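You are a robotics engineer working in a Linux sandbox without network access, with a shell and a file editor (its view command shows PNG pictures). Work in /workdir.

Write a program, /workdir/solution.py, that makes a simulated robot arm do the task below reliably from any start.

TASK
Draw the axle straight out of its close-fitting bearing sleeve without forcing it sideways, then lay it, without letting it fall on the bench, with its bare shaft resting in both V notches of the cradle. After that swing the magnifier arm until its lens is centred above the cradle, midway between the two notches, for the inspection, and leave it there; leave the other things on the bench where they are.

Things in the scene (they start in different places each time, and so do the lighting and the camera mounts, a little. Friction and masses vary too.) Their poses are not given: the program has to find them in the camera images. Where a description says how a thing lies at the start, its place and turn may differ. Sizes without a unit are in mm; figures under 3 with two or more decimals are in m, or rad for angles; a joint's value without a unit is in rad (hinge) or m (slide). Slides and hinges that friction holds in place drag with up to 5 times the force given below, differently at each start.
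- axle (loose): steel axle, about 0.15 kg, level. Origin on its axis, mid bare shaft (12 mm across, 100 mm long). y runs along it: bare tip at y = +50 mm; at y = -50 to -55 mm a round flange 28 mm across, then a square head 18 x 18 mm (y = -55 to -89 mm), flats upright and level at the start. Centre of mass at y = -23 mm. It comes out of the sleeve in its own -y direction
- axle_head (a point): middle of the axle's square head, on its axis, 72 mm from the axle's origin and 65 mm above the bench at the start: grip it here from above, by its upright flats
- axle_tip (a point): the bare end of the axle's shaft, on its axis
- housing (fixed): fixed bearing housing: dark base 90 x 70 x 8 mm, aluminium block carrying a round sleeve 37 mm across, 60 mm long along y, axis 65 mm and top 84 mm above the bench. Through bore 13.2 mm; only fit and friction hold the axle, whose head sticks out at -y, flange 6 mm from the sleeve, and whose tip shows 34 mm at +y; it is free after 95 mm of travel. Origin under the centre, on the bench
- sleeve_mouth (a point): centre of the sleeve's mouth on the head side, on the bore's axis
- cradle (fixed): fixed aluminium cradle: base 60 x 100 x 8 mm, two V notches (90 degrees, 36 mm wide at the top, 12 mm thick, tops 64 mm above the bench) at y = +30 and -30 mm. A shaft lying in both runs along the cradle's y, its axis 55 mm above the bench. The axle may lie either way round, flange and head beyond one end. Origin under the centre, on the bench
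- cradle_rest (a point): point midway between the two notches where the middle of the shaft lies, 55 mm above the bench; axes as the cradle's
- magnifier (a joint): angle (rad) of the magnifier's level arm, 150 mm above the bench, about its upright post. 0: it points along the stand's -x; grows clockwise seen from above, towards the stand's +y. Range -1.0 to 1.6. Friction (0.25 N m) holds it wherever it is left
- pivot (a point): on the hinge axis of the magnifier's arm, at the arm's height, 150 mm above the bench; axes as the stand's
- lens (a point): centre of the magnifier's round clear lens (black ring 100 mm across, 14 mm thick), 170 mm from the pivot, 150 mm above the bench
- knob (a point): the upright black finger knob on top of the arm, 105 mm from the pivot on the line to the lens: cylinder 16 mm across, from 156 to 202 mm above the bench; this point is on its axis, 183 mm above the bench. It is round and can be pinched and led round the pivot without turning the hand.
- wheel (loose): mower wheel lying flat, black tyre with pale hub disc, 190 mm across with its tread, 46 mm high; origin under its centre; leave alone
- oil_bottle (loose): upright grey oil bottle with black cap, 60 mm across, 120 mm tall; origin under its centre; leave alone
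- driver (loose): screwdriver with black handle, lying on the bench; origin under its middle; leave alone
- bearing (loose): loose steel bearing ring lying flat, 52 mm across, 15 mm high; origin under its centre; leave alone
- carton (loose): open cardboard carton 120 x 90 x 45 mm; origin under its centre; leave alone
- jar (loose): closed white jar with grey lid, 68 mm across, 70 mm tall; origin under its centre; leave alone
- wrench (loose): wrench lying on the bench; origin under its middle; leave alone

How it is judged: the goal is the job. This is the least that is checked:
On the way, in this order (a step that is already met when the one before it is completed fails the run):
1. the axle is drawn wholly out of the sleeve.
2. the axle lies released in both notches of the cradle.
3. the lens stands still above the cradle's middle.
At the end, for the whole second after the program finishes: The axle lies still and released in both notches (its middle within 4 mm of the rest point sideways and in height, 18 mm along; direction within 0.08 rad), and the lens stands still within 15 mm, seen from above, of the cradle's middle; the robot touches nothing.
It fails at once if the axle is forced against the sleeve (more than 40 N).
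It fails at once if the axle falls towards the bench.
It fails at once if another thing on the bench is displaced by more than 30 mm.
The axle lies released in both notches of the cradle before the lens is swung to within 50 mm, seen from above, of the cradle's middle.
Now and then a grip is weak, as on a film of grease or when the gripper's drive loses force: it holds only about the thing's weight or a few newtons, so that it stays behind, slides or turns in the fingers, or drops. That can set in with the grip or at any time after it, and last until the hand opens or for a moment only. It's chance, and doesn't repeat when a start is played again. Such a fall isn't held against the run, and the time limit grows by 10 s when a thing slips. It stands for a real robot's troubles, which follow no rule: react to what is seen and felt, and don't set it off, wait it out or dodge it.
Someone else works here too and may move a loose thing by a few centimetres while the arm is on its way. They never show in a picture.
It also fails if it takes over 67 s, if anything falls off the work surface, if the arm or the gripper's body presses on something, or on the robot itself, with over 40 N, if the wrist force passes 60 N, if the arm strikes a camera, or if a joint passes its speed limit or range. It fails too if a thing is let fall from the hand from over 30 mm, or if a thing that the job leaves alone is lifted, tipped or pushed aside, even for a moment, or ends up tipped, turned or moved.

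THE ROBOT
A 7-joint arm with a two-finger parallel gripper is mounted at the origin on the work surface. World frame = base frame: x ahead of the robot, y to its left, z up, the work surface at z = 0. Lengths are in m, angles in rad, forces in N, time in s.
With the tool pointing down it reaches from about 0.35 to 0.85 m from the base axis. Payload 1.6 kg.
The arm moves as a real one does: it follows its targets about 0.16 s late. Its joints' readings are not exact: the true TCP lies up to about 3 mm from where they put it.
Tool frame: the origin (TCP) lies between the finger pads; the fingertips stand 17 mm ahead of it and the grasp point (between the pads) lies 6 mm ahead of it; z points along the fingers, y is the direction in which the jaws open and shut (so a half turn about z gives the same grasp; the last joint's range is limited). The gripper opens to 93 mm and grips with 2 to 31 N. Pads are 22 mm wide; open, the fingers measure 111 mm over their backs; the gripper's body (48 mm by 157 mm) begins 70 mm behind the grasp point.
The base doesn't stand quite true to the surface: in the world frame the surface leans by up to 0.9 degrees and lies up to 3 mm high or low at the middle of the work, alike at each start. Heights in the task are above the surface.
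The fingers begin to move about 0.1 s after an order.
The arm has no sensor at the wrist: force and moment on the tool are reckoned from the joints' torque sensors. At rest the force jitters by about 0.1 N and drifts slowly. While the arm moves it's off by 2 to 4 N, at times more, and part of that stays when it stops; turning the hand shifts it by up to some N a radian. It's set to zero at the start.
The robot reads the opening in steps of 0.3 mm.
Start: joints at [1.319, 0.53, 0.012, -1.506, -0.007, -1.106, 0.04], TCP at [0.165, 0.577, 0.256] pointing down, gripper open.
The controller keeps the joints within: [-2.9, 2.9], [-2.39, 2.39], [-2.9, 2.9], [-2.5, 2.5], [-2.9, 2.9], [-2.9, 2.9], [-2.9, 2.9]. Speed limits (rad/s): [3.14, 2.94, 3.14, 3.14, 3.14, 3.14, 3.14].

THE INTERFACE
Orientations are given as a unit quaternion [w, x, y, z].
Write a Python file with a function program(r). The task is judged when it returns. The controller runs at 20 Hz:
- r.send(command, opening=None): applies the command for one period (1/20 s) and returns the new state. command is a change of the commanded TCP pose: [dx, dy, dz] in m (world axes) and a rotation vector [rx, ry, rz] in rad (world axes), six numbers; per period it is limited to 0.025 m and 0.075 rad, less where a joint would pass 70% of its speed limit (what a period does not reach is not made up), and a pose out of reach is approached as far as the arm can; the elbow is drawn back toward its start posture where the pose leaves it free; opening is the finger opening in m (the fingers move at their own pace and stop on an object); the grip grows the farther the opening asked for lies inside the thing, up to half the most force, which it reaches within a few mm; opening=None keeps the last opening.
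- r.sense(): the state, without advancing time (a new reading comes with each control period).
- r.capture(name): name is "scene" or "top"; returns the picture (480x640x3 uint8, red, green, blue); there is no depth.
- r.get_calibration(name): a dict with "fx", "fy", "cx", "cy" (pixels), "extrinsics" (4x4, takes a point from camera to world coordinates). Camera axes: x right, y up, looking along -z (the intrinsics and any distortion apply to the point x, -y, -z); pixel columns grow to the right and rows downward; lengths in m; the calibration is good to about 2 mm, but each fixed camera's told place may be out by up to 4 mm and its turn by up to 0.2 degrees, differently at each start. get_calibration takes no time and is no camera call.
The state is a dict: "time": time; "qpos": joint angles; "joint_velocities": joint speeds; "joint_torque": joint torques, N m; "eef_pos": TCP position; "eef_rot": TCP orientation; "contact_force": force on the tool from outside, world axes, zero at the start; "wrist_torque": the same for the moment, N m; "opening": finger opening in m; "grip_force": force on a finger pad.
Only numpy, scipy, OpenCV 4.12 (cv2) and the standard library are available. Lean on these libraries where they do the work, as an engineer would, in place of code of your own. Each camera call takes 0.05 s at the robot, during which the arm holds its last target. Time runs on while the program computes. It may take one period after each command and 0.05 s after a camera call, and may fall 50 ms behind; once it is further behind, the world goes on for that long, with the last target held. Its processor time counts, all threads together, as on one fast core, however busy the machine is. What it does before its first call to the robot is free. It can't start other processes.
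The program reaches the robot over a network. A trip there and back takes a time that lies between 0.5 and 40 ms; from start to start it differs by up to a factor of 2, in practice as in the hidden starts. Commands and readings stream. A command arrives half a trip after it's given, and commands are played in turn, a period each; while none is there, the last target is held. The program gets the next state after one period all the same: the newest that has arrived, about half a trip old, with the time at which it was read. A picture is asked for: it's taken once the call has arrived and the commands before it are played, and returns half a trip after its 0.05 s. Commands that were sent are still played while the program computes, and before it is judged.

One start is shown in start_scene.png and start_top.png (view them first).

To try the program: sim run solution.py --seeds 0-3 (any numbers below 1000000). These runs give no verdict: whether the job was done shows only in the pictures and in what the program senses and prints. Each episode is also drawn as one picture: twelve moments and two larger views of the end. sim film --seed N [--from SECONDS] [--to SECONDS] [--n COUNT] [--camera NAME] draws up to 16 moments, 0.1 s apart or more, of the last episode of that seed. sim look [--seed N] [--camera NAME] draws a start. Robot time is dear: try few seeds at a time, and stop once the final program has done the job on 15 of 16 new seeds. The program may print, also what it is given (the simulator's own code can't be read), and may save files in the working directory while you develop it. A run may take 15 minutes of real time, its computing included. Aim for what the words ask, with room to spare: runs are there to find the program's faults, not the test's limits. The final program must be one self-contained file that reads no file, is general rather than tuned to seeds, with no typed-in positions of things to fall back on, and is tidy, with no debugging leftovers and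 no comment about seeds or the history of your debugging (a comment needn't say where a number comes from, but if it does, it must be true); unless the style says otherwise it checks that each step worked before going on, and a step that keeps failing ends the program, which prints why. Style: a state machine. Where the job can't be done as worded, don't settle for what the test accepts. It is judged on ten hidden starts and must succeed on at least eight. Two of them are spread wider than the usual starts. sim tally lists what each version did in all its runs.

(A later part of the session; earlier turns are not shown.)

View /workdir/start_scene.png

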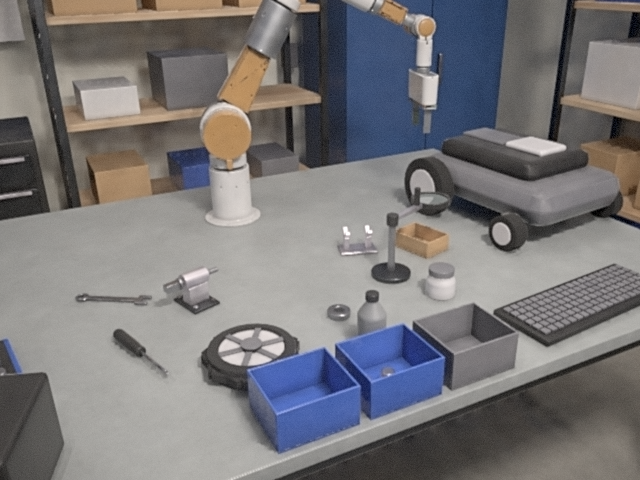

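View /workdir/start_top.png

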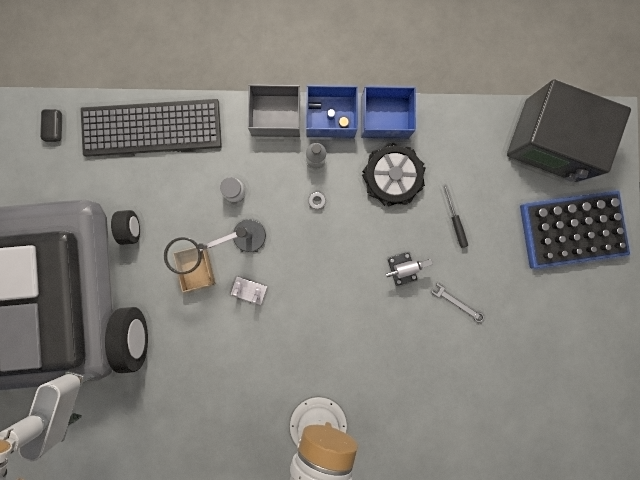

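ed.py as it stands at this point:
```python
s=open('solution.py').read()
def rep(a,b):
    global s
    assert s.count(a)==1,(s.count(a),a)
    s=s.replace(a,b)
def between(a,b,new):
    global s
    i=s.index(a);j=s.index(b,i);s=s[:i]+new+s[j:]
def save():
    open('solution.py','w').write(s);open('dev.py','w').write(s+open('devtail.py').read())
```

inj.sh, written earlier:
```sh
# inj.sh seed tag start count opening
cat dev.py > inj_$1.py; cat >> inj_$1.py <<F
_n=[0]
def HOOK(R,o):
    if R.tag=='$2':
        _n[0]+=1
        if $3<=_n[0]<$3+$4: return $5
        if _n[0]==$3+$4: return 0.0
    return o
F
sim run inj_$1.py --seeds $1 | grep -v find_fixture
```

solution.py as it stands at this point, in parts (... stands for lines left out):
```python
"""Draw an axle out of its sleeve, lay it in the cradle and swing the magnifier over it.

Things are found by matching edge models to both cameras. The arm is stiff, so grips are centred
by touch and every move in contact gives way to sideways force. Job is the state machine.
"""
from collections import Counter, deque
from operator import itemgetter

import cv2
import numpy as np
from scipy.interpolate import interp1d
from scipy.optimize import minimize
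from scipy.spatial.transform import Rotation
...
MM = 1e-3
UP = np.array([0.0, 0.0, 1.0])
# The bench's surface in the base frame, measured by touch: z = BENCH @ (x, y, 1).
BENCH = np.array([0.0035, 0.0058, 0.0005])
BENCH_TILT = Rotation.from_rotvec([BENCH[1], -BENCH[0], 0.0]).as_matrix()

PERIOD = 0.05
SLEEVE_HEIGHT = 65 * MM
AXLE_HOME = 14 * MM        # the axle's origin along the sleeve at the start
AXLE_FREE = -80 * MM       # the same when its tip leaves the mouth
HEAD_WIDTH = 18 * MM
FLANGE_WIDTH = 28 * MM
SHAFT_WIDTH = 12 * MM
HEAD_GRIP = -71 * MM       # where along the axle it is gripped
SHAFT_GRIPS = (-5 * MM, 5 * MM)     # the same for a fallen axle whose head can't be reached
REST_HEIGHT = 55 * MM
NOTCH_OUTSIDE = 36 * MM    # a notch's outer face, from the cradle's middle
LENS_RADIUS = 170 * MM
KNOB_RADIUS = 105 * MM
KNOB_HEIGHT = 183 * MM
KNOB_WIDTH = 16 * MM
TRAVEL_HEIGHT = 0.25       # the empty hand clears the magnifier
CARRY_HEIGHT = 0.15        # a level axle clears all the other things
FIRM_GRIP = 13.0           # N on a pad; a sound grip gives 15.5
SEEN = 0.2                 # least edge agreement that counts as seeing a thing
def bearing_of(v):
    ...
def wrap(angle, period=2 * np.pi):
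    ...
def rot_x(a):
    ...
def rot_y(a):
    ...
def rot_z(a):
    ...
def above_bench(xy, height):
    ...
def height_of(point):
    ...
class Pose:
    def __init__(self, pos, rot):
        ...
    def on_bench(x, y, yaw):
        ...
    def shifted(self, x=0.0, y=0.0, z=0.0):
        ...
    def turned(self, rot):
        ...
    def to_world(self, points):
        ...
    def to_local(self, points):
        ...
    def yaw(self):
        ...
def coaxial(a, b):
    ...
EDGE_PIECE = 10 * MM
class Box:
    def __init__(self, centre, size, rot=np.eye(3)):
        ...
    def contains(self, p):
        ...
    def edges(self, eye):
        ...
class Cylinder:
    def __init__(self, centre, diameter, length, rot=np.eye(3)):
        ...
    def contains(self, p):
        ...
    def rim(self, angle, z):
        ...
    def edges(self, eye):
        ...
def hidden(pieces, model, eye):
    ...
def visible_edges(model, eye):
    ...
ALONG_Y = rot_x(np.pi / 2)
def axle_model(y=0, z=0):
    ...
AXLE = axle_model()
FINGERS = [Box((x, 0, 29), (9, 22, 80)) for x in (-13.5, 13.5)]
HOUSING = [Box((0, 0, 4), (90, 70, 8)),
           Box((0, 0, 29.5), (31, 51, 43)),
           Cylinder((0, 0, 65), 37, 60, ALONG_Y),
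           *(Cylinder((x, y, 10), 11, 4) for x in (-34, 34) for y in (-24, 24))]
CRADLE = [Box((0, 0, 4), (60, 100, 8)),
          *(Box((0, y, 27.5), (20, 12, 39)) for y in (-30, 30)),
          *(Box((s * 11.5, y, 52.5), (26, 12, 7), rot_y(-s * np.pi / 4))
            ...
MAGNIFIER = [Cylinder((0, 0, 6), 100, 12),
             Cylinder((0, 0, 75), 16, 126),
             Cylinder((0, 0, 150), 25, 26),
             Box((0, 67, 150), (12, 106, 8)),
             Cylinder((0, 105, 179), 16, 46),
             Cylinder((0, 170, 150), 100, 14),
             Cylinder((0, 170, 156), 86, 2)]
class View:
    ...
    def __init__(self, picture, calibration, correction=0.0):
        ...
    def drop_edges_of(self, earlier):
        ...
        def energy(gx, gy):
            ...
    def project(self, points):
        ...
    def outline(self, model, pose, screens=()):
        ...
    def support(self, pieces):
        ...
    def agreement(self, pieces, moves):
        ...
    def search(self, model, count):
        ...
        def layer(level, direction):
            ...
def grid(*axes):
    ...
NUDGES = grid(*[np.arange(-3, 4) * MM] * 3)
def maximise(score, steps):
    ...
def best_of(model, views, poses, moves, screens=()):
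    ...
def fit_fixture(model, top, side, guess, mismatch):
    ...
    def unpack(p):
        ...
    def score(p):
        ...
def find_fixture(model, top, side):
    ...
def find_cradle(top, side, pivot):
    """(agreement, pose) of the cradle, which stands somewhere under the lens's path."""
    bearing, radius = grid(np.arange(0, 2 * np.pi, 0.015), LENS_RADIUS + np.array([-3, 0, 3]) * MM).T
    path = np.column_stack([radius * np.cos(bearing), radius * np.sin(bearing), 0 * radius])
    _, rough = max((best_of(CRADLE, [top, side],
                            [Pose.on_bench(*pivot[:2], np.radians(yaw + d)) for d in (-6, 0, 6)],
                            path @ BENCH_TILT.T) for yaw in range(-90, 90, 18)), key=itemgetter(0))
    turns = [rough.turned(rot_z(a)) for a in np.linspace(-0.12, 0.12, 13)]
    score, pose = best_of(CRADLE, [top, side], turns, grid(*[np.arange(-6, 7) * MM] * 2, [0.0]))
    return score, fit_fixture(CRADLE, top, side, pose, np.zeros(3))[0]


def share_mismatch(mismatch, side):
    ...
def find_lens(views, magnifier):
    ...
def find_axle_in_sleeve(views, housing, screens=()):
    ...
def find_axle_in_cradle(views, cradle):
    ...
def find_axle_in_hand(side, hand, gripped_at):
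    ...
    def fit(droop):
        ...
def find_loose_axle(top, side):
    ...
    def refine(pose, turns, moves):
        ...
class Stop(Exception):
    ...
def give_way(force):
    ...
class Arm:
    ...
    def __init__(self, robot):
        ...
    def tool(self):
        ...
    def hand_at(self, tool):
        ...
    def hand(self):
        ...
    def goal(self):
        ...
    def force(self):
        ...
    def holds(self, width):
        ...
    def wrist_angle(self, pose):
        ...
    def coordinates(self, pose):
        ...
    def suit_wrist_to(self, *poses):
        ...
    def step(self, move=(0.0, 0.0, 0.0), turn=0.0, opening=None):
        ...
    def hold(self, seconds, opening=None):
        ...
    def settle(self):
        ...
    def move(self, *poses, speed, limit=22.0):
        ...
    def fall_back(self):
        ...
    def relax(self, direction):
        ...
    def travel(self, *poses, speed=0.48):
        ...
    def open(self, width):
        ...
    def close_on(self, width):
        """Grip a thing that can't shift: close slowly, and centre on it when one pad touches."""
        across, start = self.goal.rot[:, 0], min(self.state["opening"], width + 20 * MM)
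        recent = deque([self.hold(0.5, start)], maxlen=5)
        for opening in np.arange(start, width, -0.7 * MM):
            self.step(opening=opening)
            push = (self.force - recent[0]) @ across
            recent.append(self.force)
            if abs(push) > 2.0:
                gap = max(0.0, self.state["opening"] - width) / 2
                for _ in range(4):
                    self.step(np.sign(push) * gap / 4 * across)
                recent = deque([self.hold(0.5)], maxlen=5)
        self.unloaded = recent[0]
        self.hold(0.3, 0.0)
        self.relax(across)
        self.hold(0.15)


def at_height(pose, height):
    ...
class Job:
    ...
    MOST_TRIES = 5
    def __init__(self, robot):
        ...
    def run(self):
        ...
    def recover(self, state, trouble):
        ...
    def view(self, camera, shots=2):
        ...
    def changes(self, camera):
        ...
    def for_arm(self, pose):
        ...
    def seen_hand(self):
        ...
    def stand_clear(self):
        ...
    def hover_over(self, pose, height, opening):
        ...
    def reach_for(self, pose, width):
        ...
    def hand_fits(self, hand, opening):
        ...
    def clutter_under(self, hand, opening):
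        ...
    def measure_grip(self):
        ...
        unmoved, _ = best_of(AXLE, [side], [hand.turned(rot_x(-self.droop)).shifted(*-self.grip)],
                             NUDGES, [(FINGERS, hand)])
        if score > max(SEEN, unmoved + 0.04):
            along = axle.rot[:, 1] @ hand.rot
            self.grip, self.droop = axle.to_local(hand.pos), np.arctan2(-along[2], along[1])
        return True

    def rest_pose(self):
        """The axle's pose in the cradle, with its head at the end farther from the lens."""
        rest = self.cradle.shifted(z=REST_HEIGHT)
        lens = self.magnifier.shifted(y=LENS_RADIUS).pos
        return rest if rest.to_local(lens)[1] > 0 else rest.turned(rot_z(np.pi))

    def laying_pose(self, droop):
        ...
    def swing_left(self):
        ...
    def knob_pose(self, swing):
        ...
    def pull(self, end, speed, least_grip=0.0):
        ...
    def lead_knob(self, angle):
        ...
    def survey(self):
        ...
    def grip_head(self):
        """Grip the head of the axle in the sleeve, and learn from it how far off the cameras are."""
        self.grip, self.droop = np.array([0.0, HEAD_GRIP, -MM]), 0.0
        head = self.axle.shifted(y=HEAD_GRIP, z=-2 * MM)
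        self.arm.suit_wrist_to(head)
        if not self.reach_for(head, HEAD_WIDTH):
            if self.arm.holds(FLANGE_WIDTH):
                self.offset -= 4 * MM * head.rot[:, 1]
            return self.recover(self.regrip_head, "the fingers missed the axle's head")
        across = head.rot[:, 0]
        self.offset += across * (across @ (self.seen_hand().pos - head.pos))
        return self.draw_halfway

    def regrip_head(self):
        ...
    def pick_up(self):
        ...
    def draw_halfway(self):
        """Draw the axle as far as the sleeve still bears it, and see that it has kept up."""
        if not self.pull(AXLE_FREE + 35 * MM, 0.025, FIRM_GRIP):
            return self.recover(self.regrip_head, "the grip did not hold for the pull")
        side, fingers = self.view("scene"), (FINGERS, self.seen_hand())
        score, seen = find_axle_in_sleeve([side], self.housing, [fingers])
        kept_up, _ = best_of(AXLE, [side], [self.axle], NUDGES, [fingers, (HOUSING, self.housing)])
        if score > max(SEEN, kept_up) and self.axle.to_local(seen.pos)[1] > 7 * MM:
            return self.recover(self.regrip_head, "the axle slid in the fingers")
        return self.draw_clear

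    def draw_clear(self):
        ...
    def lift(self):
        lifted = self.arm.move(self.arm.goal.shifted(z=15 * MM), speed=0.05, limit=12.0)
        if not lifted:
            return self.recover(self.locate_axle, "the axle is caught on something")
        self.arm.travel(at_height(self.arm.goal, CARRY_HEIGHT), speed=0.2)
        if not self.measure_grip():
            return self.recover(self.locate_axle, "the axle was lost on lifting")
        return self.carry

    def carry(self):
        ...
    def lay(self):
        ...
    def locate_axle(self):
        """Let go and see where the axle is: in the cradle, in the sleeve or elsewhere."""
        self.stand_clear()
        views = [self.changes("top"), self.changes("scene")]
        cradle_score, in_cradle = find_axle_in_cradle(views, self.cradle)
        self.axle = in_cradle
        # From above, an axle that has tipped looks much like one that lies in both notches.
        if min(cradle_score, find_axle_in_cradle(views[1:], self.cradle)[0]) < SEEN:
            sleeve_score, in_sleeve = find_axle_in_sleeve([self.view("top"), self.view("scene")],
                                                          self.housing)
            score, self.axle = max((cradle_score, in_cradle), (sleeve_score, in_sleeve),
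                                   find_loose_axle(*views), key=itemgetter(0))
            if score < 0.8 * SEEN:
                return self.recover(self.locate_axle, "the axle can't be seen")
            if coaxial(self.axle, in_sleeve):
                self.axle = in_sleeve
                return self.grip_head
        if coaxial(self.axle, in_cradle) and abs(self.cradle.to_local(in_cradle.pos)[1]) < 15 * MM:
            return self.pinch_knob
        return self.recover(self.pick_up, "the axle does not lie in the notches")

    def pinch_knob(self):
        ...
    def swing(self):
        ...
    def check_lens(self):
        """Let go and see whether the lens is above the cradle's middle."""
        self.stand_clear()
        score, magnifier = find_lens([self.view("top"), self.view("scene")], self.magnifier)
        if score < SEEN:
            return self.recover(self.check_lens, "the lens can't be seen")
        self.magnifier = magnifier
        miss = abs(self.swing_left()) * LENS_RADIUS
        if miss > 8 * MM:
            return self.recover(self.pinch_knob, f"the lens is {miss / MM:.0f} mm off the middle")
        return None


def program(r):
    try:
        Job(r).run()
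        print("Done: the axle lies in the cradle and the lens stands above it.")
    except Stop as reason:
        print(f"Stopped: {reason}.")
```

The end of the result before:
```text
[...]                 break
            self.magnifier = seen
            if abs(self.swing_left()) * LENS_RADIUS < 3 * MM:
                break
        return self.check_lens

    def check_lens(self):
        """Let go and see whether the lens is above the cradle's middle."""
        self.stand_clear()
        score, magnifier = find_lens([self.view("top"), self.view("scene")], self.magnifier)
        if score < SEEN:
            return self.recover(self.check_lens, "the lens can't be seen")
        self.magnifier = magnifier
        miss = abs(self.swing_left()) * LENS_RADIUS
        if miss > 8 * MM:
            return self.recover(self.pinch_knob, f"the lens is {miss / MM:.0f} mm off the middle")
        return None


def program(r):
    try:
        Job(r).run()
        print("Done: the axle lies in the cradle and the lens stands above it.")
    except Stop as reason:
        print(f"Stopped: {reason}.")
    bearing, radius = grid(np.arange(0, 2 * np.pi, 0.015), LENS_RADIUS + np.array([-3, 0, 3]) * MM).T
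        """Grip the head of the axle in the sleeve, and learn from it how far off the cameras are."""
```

```bash
cd /workdir; python3 - <<'E'
from ed import *
between("        recent = deque([self.hold(0.5, start)]","        self.hold(0.3, 0.0)",'''        untouched = deque([self.hold(0.45, start)], maxlen=3)
        for opening in np.arange(start, width, -0.7 * MM):
            self.step(opening=opening)
            push = (self.force - untouched[0]) @ across
            if self.state["grip_force"] < 0.3:
                untouched.append(self.force)
            elif abs(push) > 1.2:
                gap = max(0.0, self.state["opening"] - width) / 2
                for _ in range(4):
                    self.step(np.sign(push) * gap / 4 * across)
                self.hold(0.4)
        self.unloaded = untouched[0]
''')
rep('''            score, self.axle = max((cradle_score, in_cradle), (sleeve_score, in_sleeve),
                                   find_loose_axle(*views), key=itemgetter(0))
            if score < 0.8 * SEEN:''','''            loose_score, loose = find_loose_axle(*views)
            # The free fit has more ways to match by chance, so it has to win clearly.
            score, self.axle = max((cradle_score, in_cradle), (sleeve_score, in_sleeve),
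                                   (loose_score - 0.03, loose), key=itemgetter(0))
            if score < 0.75 * SEEN:''')
rep('''                self.axle = in_sleeve
                return self.grip_head
''','''                self.axle = in_sleeve
                return self.grip_head
            if self.sags_from_sleeve():
                head = Pose(self.axle.shifted(y=HEAD_GRIP).pos, self.housing.rot)
                self.axle = head.shifted(y=-HEAD_GRIP)
                return self.grip_head
''')
rep('''    def rest_pose(self''','''    def sags_from_sleeve(self):
        """Whether the axle, though not in line with the bore, has its tip in it."""
        x, y, z = self.housing.to_local(self.axle.shifted(y=50 * MM).pos)
        return np.hypot(x, z - SLEEVE_HEIGHT) < 9 * MM and abs(y) < 35 * MM

    def rest_pose(self''')
rep('''    bearing, radius = grid(np.arange(0, 2 * np.pi, 0.015), LENS_RADIUS + np.array([-3, 0, 3]) * MM).T
''','''    radii = LENS_RADIUS + np.array([-3, 0, 3]) * MM
    bearing, radius = grid(np.arange(0, 2 * np.pi, 0.015), radii).T
''')
rep("Grip the head of the axle in the sleeve, and learn from it how far off the cameras are.","Grip the axle's head at the sleeve, and learn from it how far off the cameras are.")
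rep('''        lifted = self.arm.move(self.arm.goal.shifted(z=15 * MM), speed=0.05, limit=12.0)
        if not lifted:''','''        """Raise the axle, gently at first in case it is not free."""
        if not self.arm.move(self.arm.goal.shifted(z=15 * MM), speed=0.05, limit=12.0):''')
rep('''off the middle")
        return None''','''off the middle")
        along = abs(self.cradle.to_local(self.axle.pos)[1])
        print(f"Done: the axle lies in both notches, {along / MM:.0f} mm along from their middle, "
              f"and the lens stands {miss / MM:.0f} mm from it.")
        return None''')
rep('''        print("Done: the axle lies in the cradle and the lens stands above it.")\n''','')
rep("The arm is stiff, so grips are centred\nby touch and every move in contact gives way to sideways force.","Grips are centred by touch, and moves\nin contact give way to sideways force.")
save()
E
bash inj.sh 101 draw_clear 16 30 0.021 | cut -c1-130
```

```text
seed 101: ran (56.98 s, 2.15 s of it while the program computed)
  peaks (forces smoothed over 0.04 s; joint_speed as a share of its limit): {'wrist_N': 11.96, 'joint_speed': 0.46}
  printed:
          find_cradle 0.40 [482.9 189.6   3.3] yaw 0.108 pitch 0.005 
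    survey t 1.2 F 0.0 op 93.2 g 0.0 
    grip_head t 9.2 F 5.9 op 18.0 g 15.4 [-2.6 -0.2 -0. ]
          find_axle_in_sleeve 0.44 [ 574.4 -183.5   66.4] yaw 0.066 pitch 0.006 [  0.1 -71.6  -1.5]
    draw_halfway t 12.2 F 4.7 op 18.0 g 15.4 
    14.7 s: the axle did not follow the pull
    draw_clear t 14.7 F 3.5 op 5.4 g 0.0 
          find_axle_in_cradle 0.00 [486.1 167.5  57.2] yaw 0.108 pitch 0.005 [  1. -22.  -1.]
          find_axle_in_cradle 0.00 [481.6 190.2  57.3] yaw 0.108 pitch 0.005 [-1.  1. -1.]
          find_axle_in_sleeve 0.30 [ 575.4 -198.5   66.4] yaw 0.066 pitch 0.006 [-353.8  796.3  179.6]
          find_loose_axle 0.40 [ 572.6 -201.    59.3] yaw 0.108 pitch 0.085 
    locate_axle t 21.0 F 3.3 op 40.0 g 0.0 
    grip_head t 28.6 F 3.5 op 18.0 g 15.5 [-2.4 -0.2 -0. ]
          find_axle_in_sleeve 0.19 [ 573.2 -164.6   66.6] yaw 0.066 pitch 0.006 [  -0.  -106.9  -14. ]
    draw_halfway t 28.9 F 0.9 op 18.0 g 15.5 
    draw_clear t 30.9 F 4.4 op 18.0 g 15.5 
          find_axle_in_hand 0.50 [ 578.2 -245.3  161.6] yaw 0.066 pitch 0.138 [ -0.  -71.9  -1.1]
    lift t 32.5 F 3.7 op 18.0 g 15.5 
          find_axle_in_hand 0.39 [482.7 188.1 162.5] yaw 0.107 pitch 0.111 [ -0. -72.  -1.]
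    carry t 35.1 F 3.8 op 18.0 g 15.5 
    lay t 37.9 F 8.7 op 18.0 g 15.5 
          find_axle_in_cradle 0.37 [481.7 189.2  58.3] yaw 0.108 pitch 0.005 [-1.  0.  0.]
          find_axle_in_cradle 0.39 [482.7 189.3  58.3] yaw 0.108 pitch 0.005 [0. 0. 0.]
    locate_axle t 41.5 F 8.3 op 40.0 g 0.0 
    pinch_knob t 48.5 F 5.3 op 15.7 g 15.5 
          find_lens 0.51 [649.5 222.9   4.1] yaw 1.753 pitch -0.004 
    swing t 52.2 F 13.1 op 15.7 g 15.5 
          find_lens 0.66 [649.5 222.9   4.1] yaw 1.753 pitch -0.004 
    Done: the axle lies in both notches, 0 mm along from their middle, and the lens stands 3 mm from it.
    check_lens t 55.6 F 8.1 op 40.0 g 0.0 miss 2.6
    log 7231 qmax [1.3 0.9 0.3 2.1 0.2 1.2 2.1]
seed 101 drawn, picture: /workdir/pics/film_25_101.png
1 run
```

```bash
cd /workdir; python3 - <<'E'
from ed import *
rep("self.pull(AXLE_FREE + 35 * MM,","self.pull(AXLE_HALFWAY,")
rep("AXLE_FREE = -80","AXLE_HALFWAY = -45 * MM    # the same while the sleeve still bears it well\nAXLE_FREE = -80")
rep("        return self.draw_halfway\n","        past_halfway = self.housing.to_local(self.axle.pos)[1] < AXLE_HALFWAY\n        return self.draw_clear if past_halfway else self.draw_halfway\n")
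save()
E
sim run solution.py --seeds 2000-2007
```

```text
seed 2000: ran (43.03 s, 1.93 s of it while the program computed)
  peaks (forces smoothed over 0.04 s; joint_speed as a share of its limit): {'wrist_N': 11.78, 'joint_speed': 0.42}
  printed:
    Done: the axle lies in both notches, 1 mm along from their middle, and the lens stands 2 mm from it.
seed 2001: ran (42.48 s, 1.9 s of it while the program computed)
  peaks (forces smoothed over 0.04 s; joint_speed as a share of its limit): {'wrist_N': 12.39, 'joint_speed': 0.47}
  printed:
    Done: the axle lies in both notches, 1 mm along from their middle, and the lens stands 0 mm from it.
seed 2002: ran (41.52 s, 1.76 s of it while the program computed)
  peaks (forces smoothed over 0.04 s; joint_speed as a share of its limit): {'wrist_N': 13.05, 'joint_speed': 0.36}
  printed:
    Done: the axle lies in both notches, 1 mm along from their middle, and the lens stands 0 mm from it.
seed 2003: ran (39.88 s, 1.8 s of it while the program computed)
  peaks (forces smoothed over 0.04 s; joint_speed as a share of its limit): {'wrist_N': 11.32, 'joint_speed': 0.51}
  printed:
    Done: the axle lies in both notches, 1 mm along from their middle, and the lens stands 1 mm from it.
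seed 2004: ran (40.08 s, 1.78 s of it while the program computed)
  peaks (forces smoothed over 0.04 s; joint_speed as a share of its limit): {'wrist_N': 11.63, 'joint_speed': 0.49}
  printed:
    Done: the axle lies in both notches, 0 mm along from their middle, and the lens stands 1 mm from it.
seed 2005: ran (47.98 s, 1.71 s of it while the program computed)
  peaks (forces smoothed over 0.04 s; joint_speed as a share of its limit): {'wrist_N': 12.58, 'joint_speed': 0.47}
  printed:
    9.7 s: the grip did not hold for the pull
    Done: the axle lies in both notches, 0 mm along from their middle, and the lens stands 1 mm from it.
seed 2006: ran (40.37 s, 1.29 s of it while the program computed)
  peaks (forces smoothed over 0.04 s; joint_speed as a share of its limit): {'wrist_N': 10.47, 'joint_speed': 0.62}
  printed:
    Done: the axle lies in both notches, 3 mm along from their middle, and the lens stands 1 mm from it.
seed 2007: ran (39.84 s, 1.69 s of it while the program computed)
  peaks (forces smoothed over 0.04 s; joint_speed as a share of its limit): {'wrist_N': 7.8, 'joint_speed': 0.62}
  printed:
    Done: the axle lies in both notches, 2 mm along from their middle, and the lens stands 1 mm from it.
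seed 2000 drawn, picture: /workdir/pics/film_33_2000.png
seed 2001 drawn, picture: /workdir/pics/film_33_2001.png
seed 2002 drawn, picture: /workdir/pics/film_33_2002.png
seed 2003 drawn, picture: /workdir/pics/film_33_2003.png
seed 2004 drawn, picture: /workdir/pics/film_33_2004.png
seed 2005 drawn, picture: /workdir/pics/film_33_2005.png
seed 2006 drawn, picture: /workdir/pics/film_33_2006.png
seed 2007 drawn, picture: /workdir/pics/film_33_2007.png
8 run
```

```bash
cd /workdir; sim run solution.py --seeds 2008-2015 | grep -v -e drawn -e printed; sim tally; python3 -c "
import cv2,glob,numpy as np
T=[]
for s in range(2000,2016):
  m=cv2.imread(glob.glob('pics/film_*_%d.png'%s)[0])
  t=cv2.resize(np.hstack([m[850:1000,170:330],m[840:990,850:1010]]),None,fx=1.5,fy=1.5,interpolation=cv2.INTER_CUBIC);cv2.putText(t,str(s),(3,218),0,.5,(0,0,255),1);T.append(t)
cv2.imwrite('v.png',np.vstack([np.hstack(T[i:i+4]) for i in range(0,16,4)]))"
```

View /workdir/v.png

```text
seed 2008: ran (40.27 s, 1.88 s of it while the program computed)
  peaks (forces smoothed over 0.04 s; joint_speed as a share of its limit): {'wrist_N': 12.08, 'joint_speed': 0.48}
    Done: the axle lies in both notches, 3 mm along from their middle, and the lens stands 0 mm from it.
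seed 2009: ran (41.15 s, 2.12 s of it while the program computed)
  peaks (forces smoothed over 0.04 s; joint_speed as a share of its limit): {'wrist_N': 9.58, 'joint_speed': 0.49}
    Done: the axle lies in both notches, 2 mm along from their middle, and the lens stands 0 mm from it.
seed 2010: ran (40.28 s, 1.96 s of it while the program computed)
  peaks (forces smoothed over 0.04 s; joint_speed as a share of its limit): {'wrist_N': 12.18, 'joint_speed': 0.62}
    Done: the axle lies in both notches, 4 mm along from their middle, and the lens stands 1 mm from it.
seed 2011: ran (43.25 s, 2.04 s of it while the program computed)
  peaks (forces smoothed over 0.04 s; joint_speed as a share of its limit): {'wrist_N': 12.99, 'joint_speed': 0.45}
    Done: the axle lies in both notches, 2 mm along from their middle, and the lens stands 0 mm from it.
seed 2012: ran (40.35 s, 1.71 s of it while the program computed)
  peaks (forces smoothed over 0.04 s; joint_speed as a share of its limit): {'wrist_N': 6.87, 'joint_speed': 0.44}
    Done: the axle lies in both notches, 1 mm along from their middle, and the lens stands 2 mm from it.
seed 2013: ran (40.44 s, 1.69 s of it while the program computed)
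  peaks (forces smoothed over 0.04 s; joint_speed as a share of its limit): {'wrist_N': 8.71, 'joint_speed': 0.52}
    Done: the axle lies in both notches, 3 mm along from their middle, and the lens stands 1 mm from it.
seed 2014: ran (40.35 s, 1.83 s of it while the program computed)
  peaks (forces smoothed over 0.04 s; joint_speed as a share of its limit): {'wrist_N': 10.6, 'joint_speed': 0.49}
    Done: the axle lies in both notches, 3 mm along from their middle, and the lens stands 0 mm from it.
seed 2015: ran (41.58 s, 1.82 s of it while the program computed)
  peaks (forces smoothed over 0.04 s; joint_speed as a share of its limit): {'wrist_N': 11.07, 'joint_speed': 0.51}
    Done: the axle lies in both notches, 1 mm along from their middle, and the lens stands 1 mm from it.
8 run
versions 1-5: 10 runs
version 6, dev.py: 1 runs, on seeds 5; peak wrist force 9 N, highest fall 0 mm, largest shift of a thing to be left alone 0 mm
version 7, inj_8.py: 1 runs, on seeds 8; peak wrist force 14 N, highest fall 43 mm, largest shift of a thing to be left alone 0 mm
version 8, inj_14.py: 1 runs, on seeds 14; peak wrist force 97 N, highest fall 109 mm, largest shift of a thing to be left alone 0 mm
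version 9, inj_46.py: 1 runs, on seeds 46; peak wrist force 7 N, highest fall 0 mm, largest shift of a thing to be left alone 0 mm
version 10, inj_14.py: 1 runs, on seeds 14; peak wrist force 10 N, highest fall 107 mm, largest shift of a thing to be left alone 0 mm
version 11, inj_46.py: 1 runs, on seeds 46; peak wrist force 8 N, highest fall 0 mm, largest shift of a thing to be left alone 0 mm
version 12, inj_16.py: 1 runs, on seeds 16; peak wrist force 10 N, highest fall 0 mm, largest shift of a thing to be left alone 0 mm
version 13, inj_12.py: 1 runs, on seeds 12; peak wrist force 10 N, highest fall 55 mm, largest shift of a thing to be left alone 0 mm
version 14, dev.py: 5 runs, on seeds 100-104; peak wrist force 14 N, highest fall 0 mm, largest shift of a thing to be left alone 0 mm
version 15, lean.py: 1 runs, on seeds 7; peak wrist force 13 N, highest fall 0 mm, largest shift of a thing to be left alone 0 mm
version 16, inj_101.py: 1 runs, on seeds 101; peak wrist force 12 N, highest fall 1 mm, largest shift of a thing to be left alone 0 mm
version 17, solution.py as it stands: 16 runs, on seeds 2000-2015; peak wrist force 13 N, highest fall 0 mm, largest shift of a thing to be left alone 0 mm
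```

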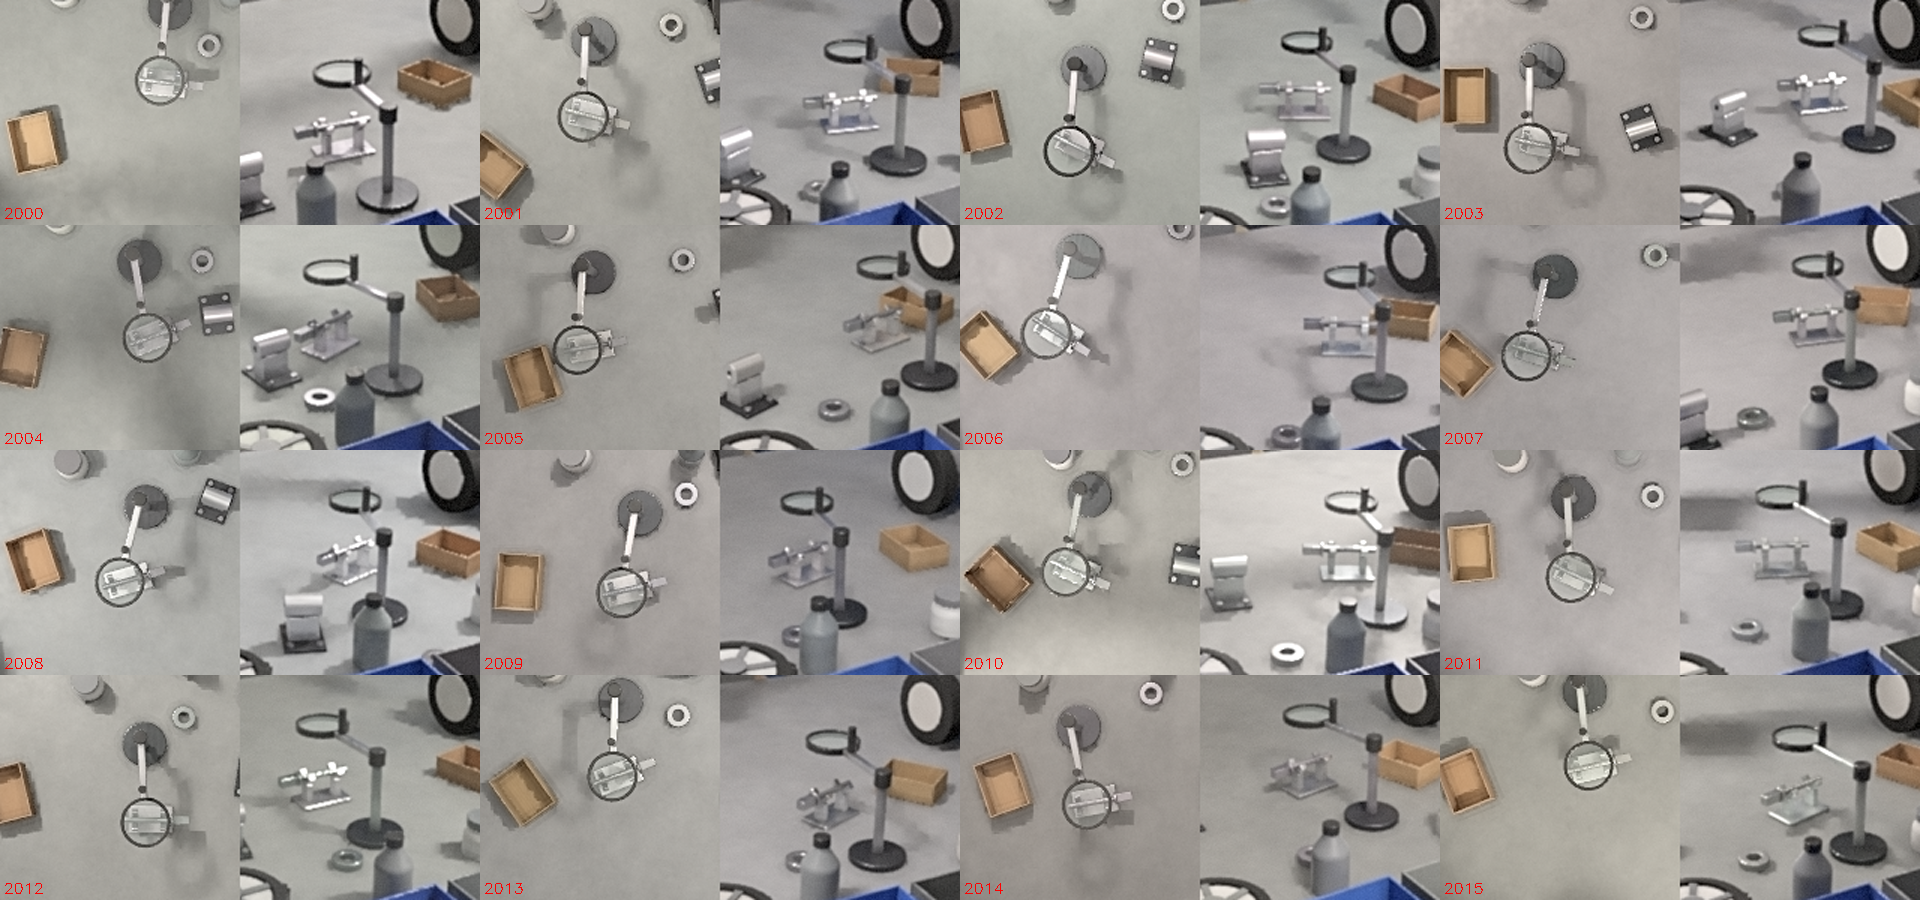

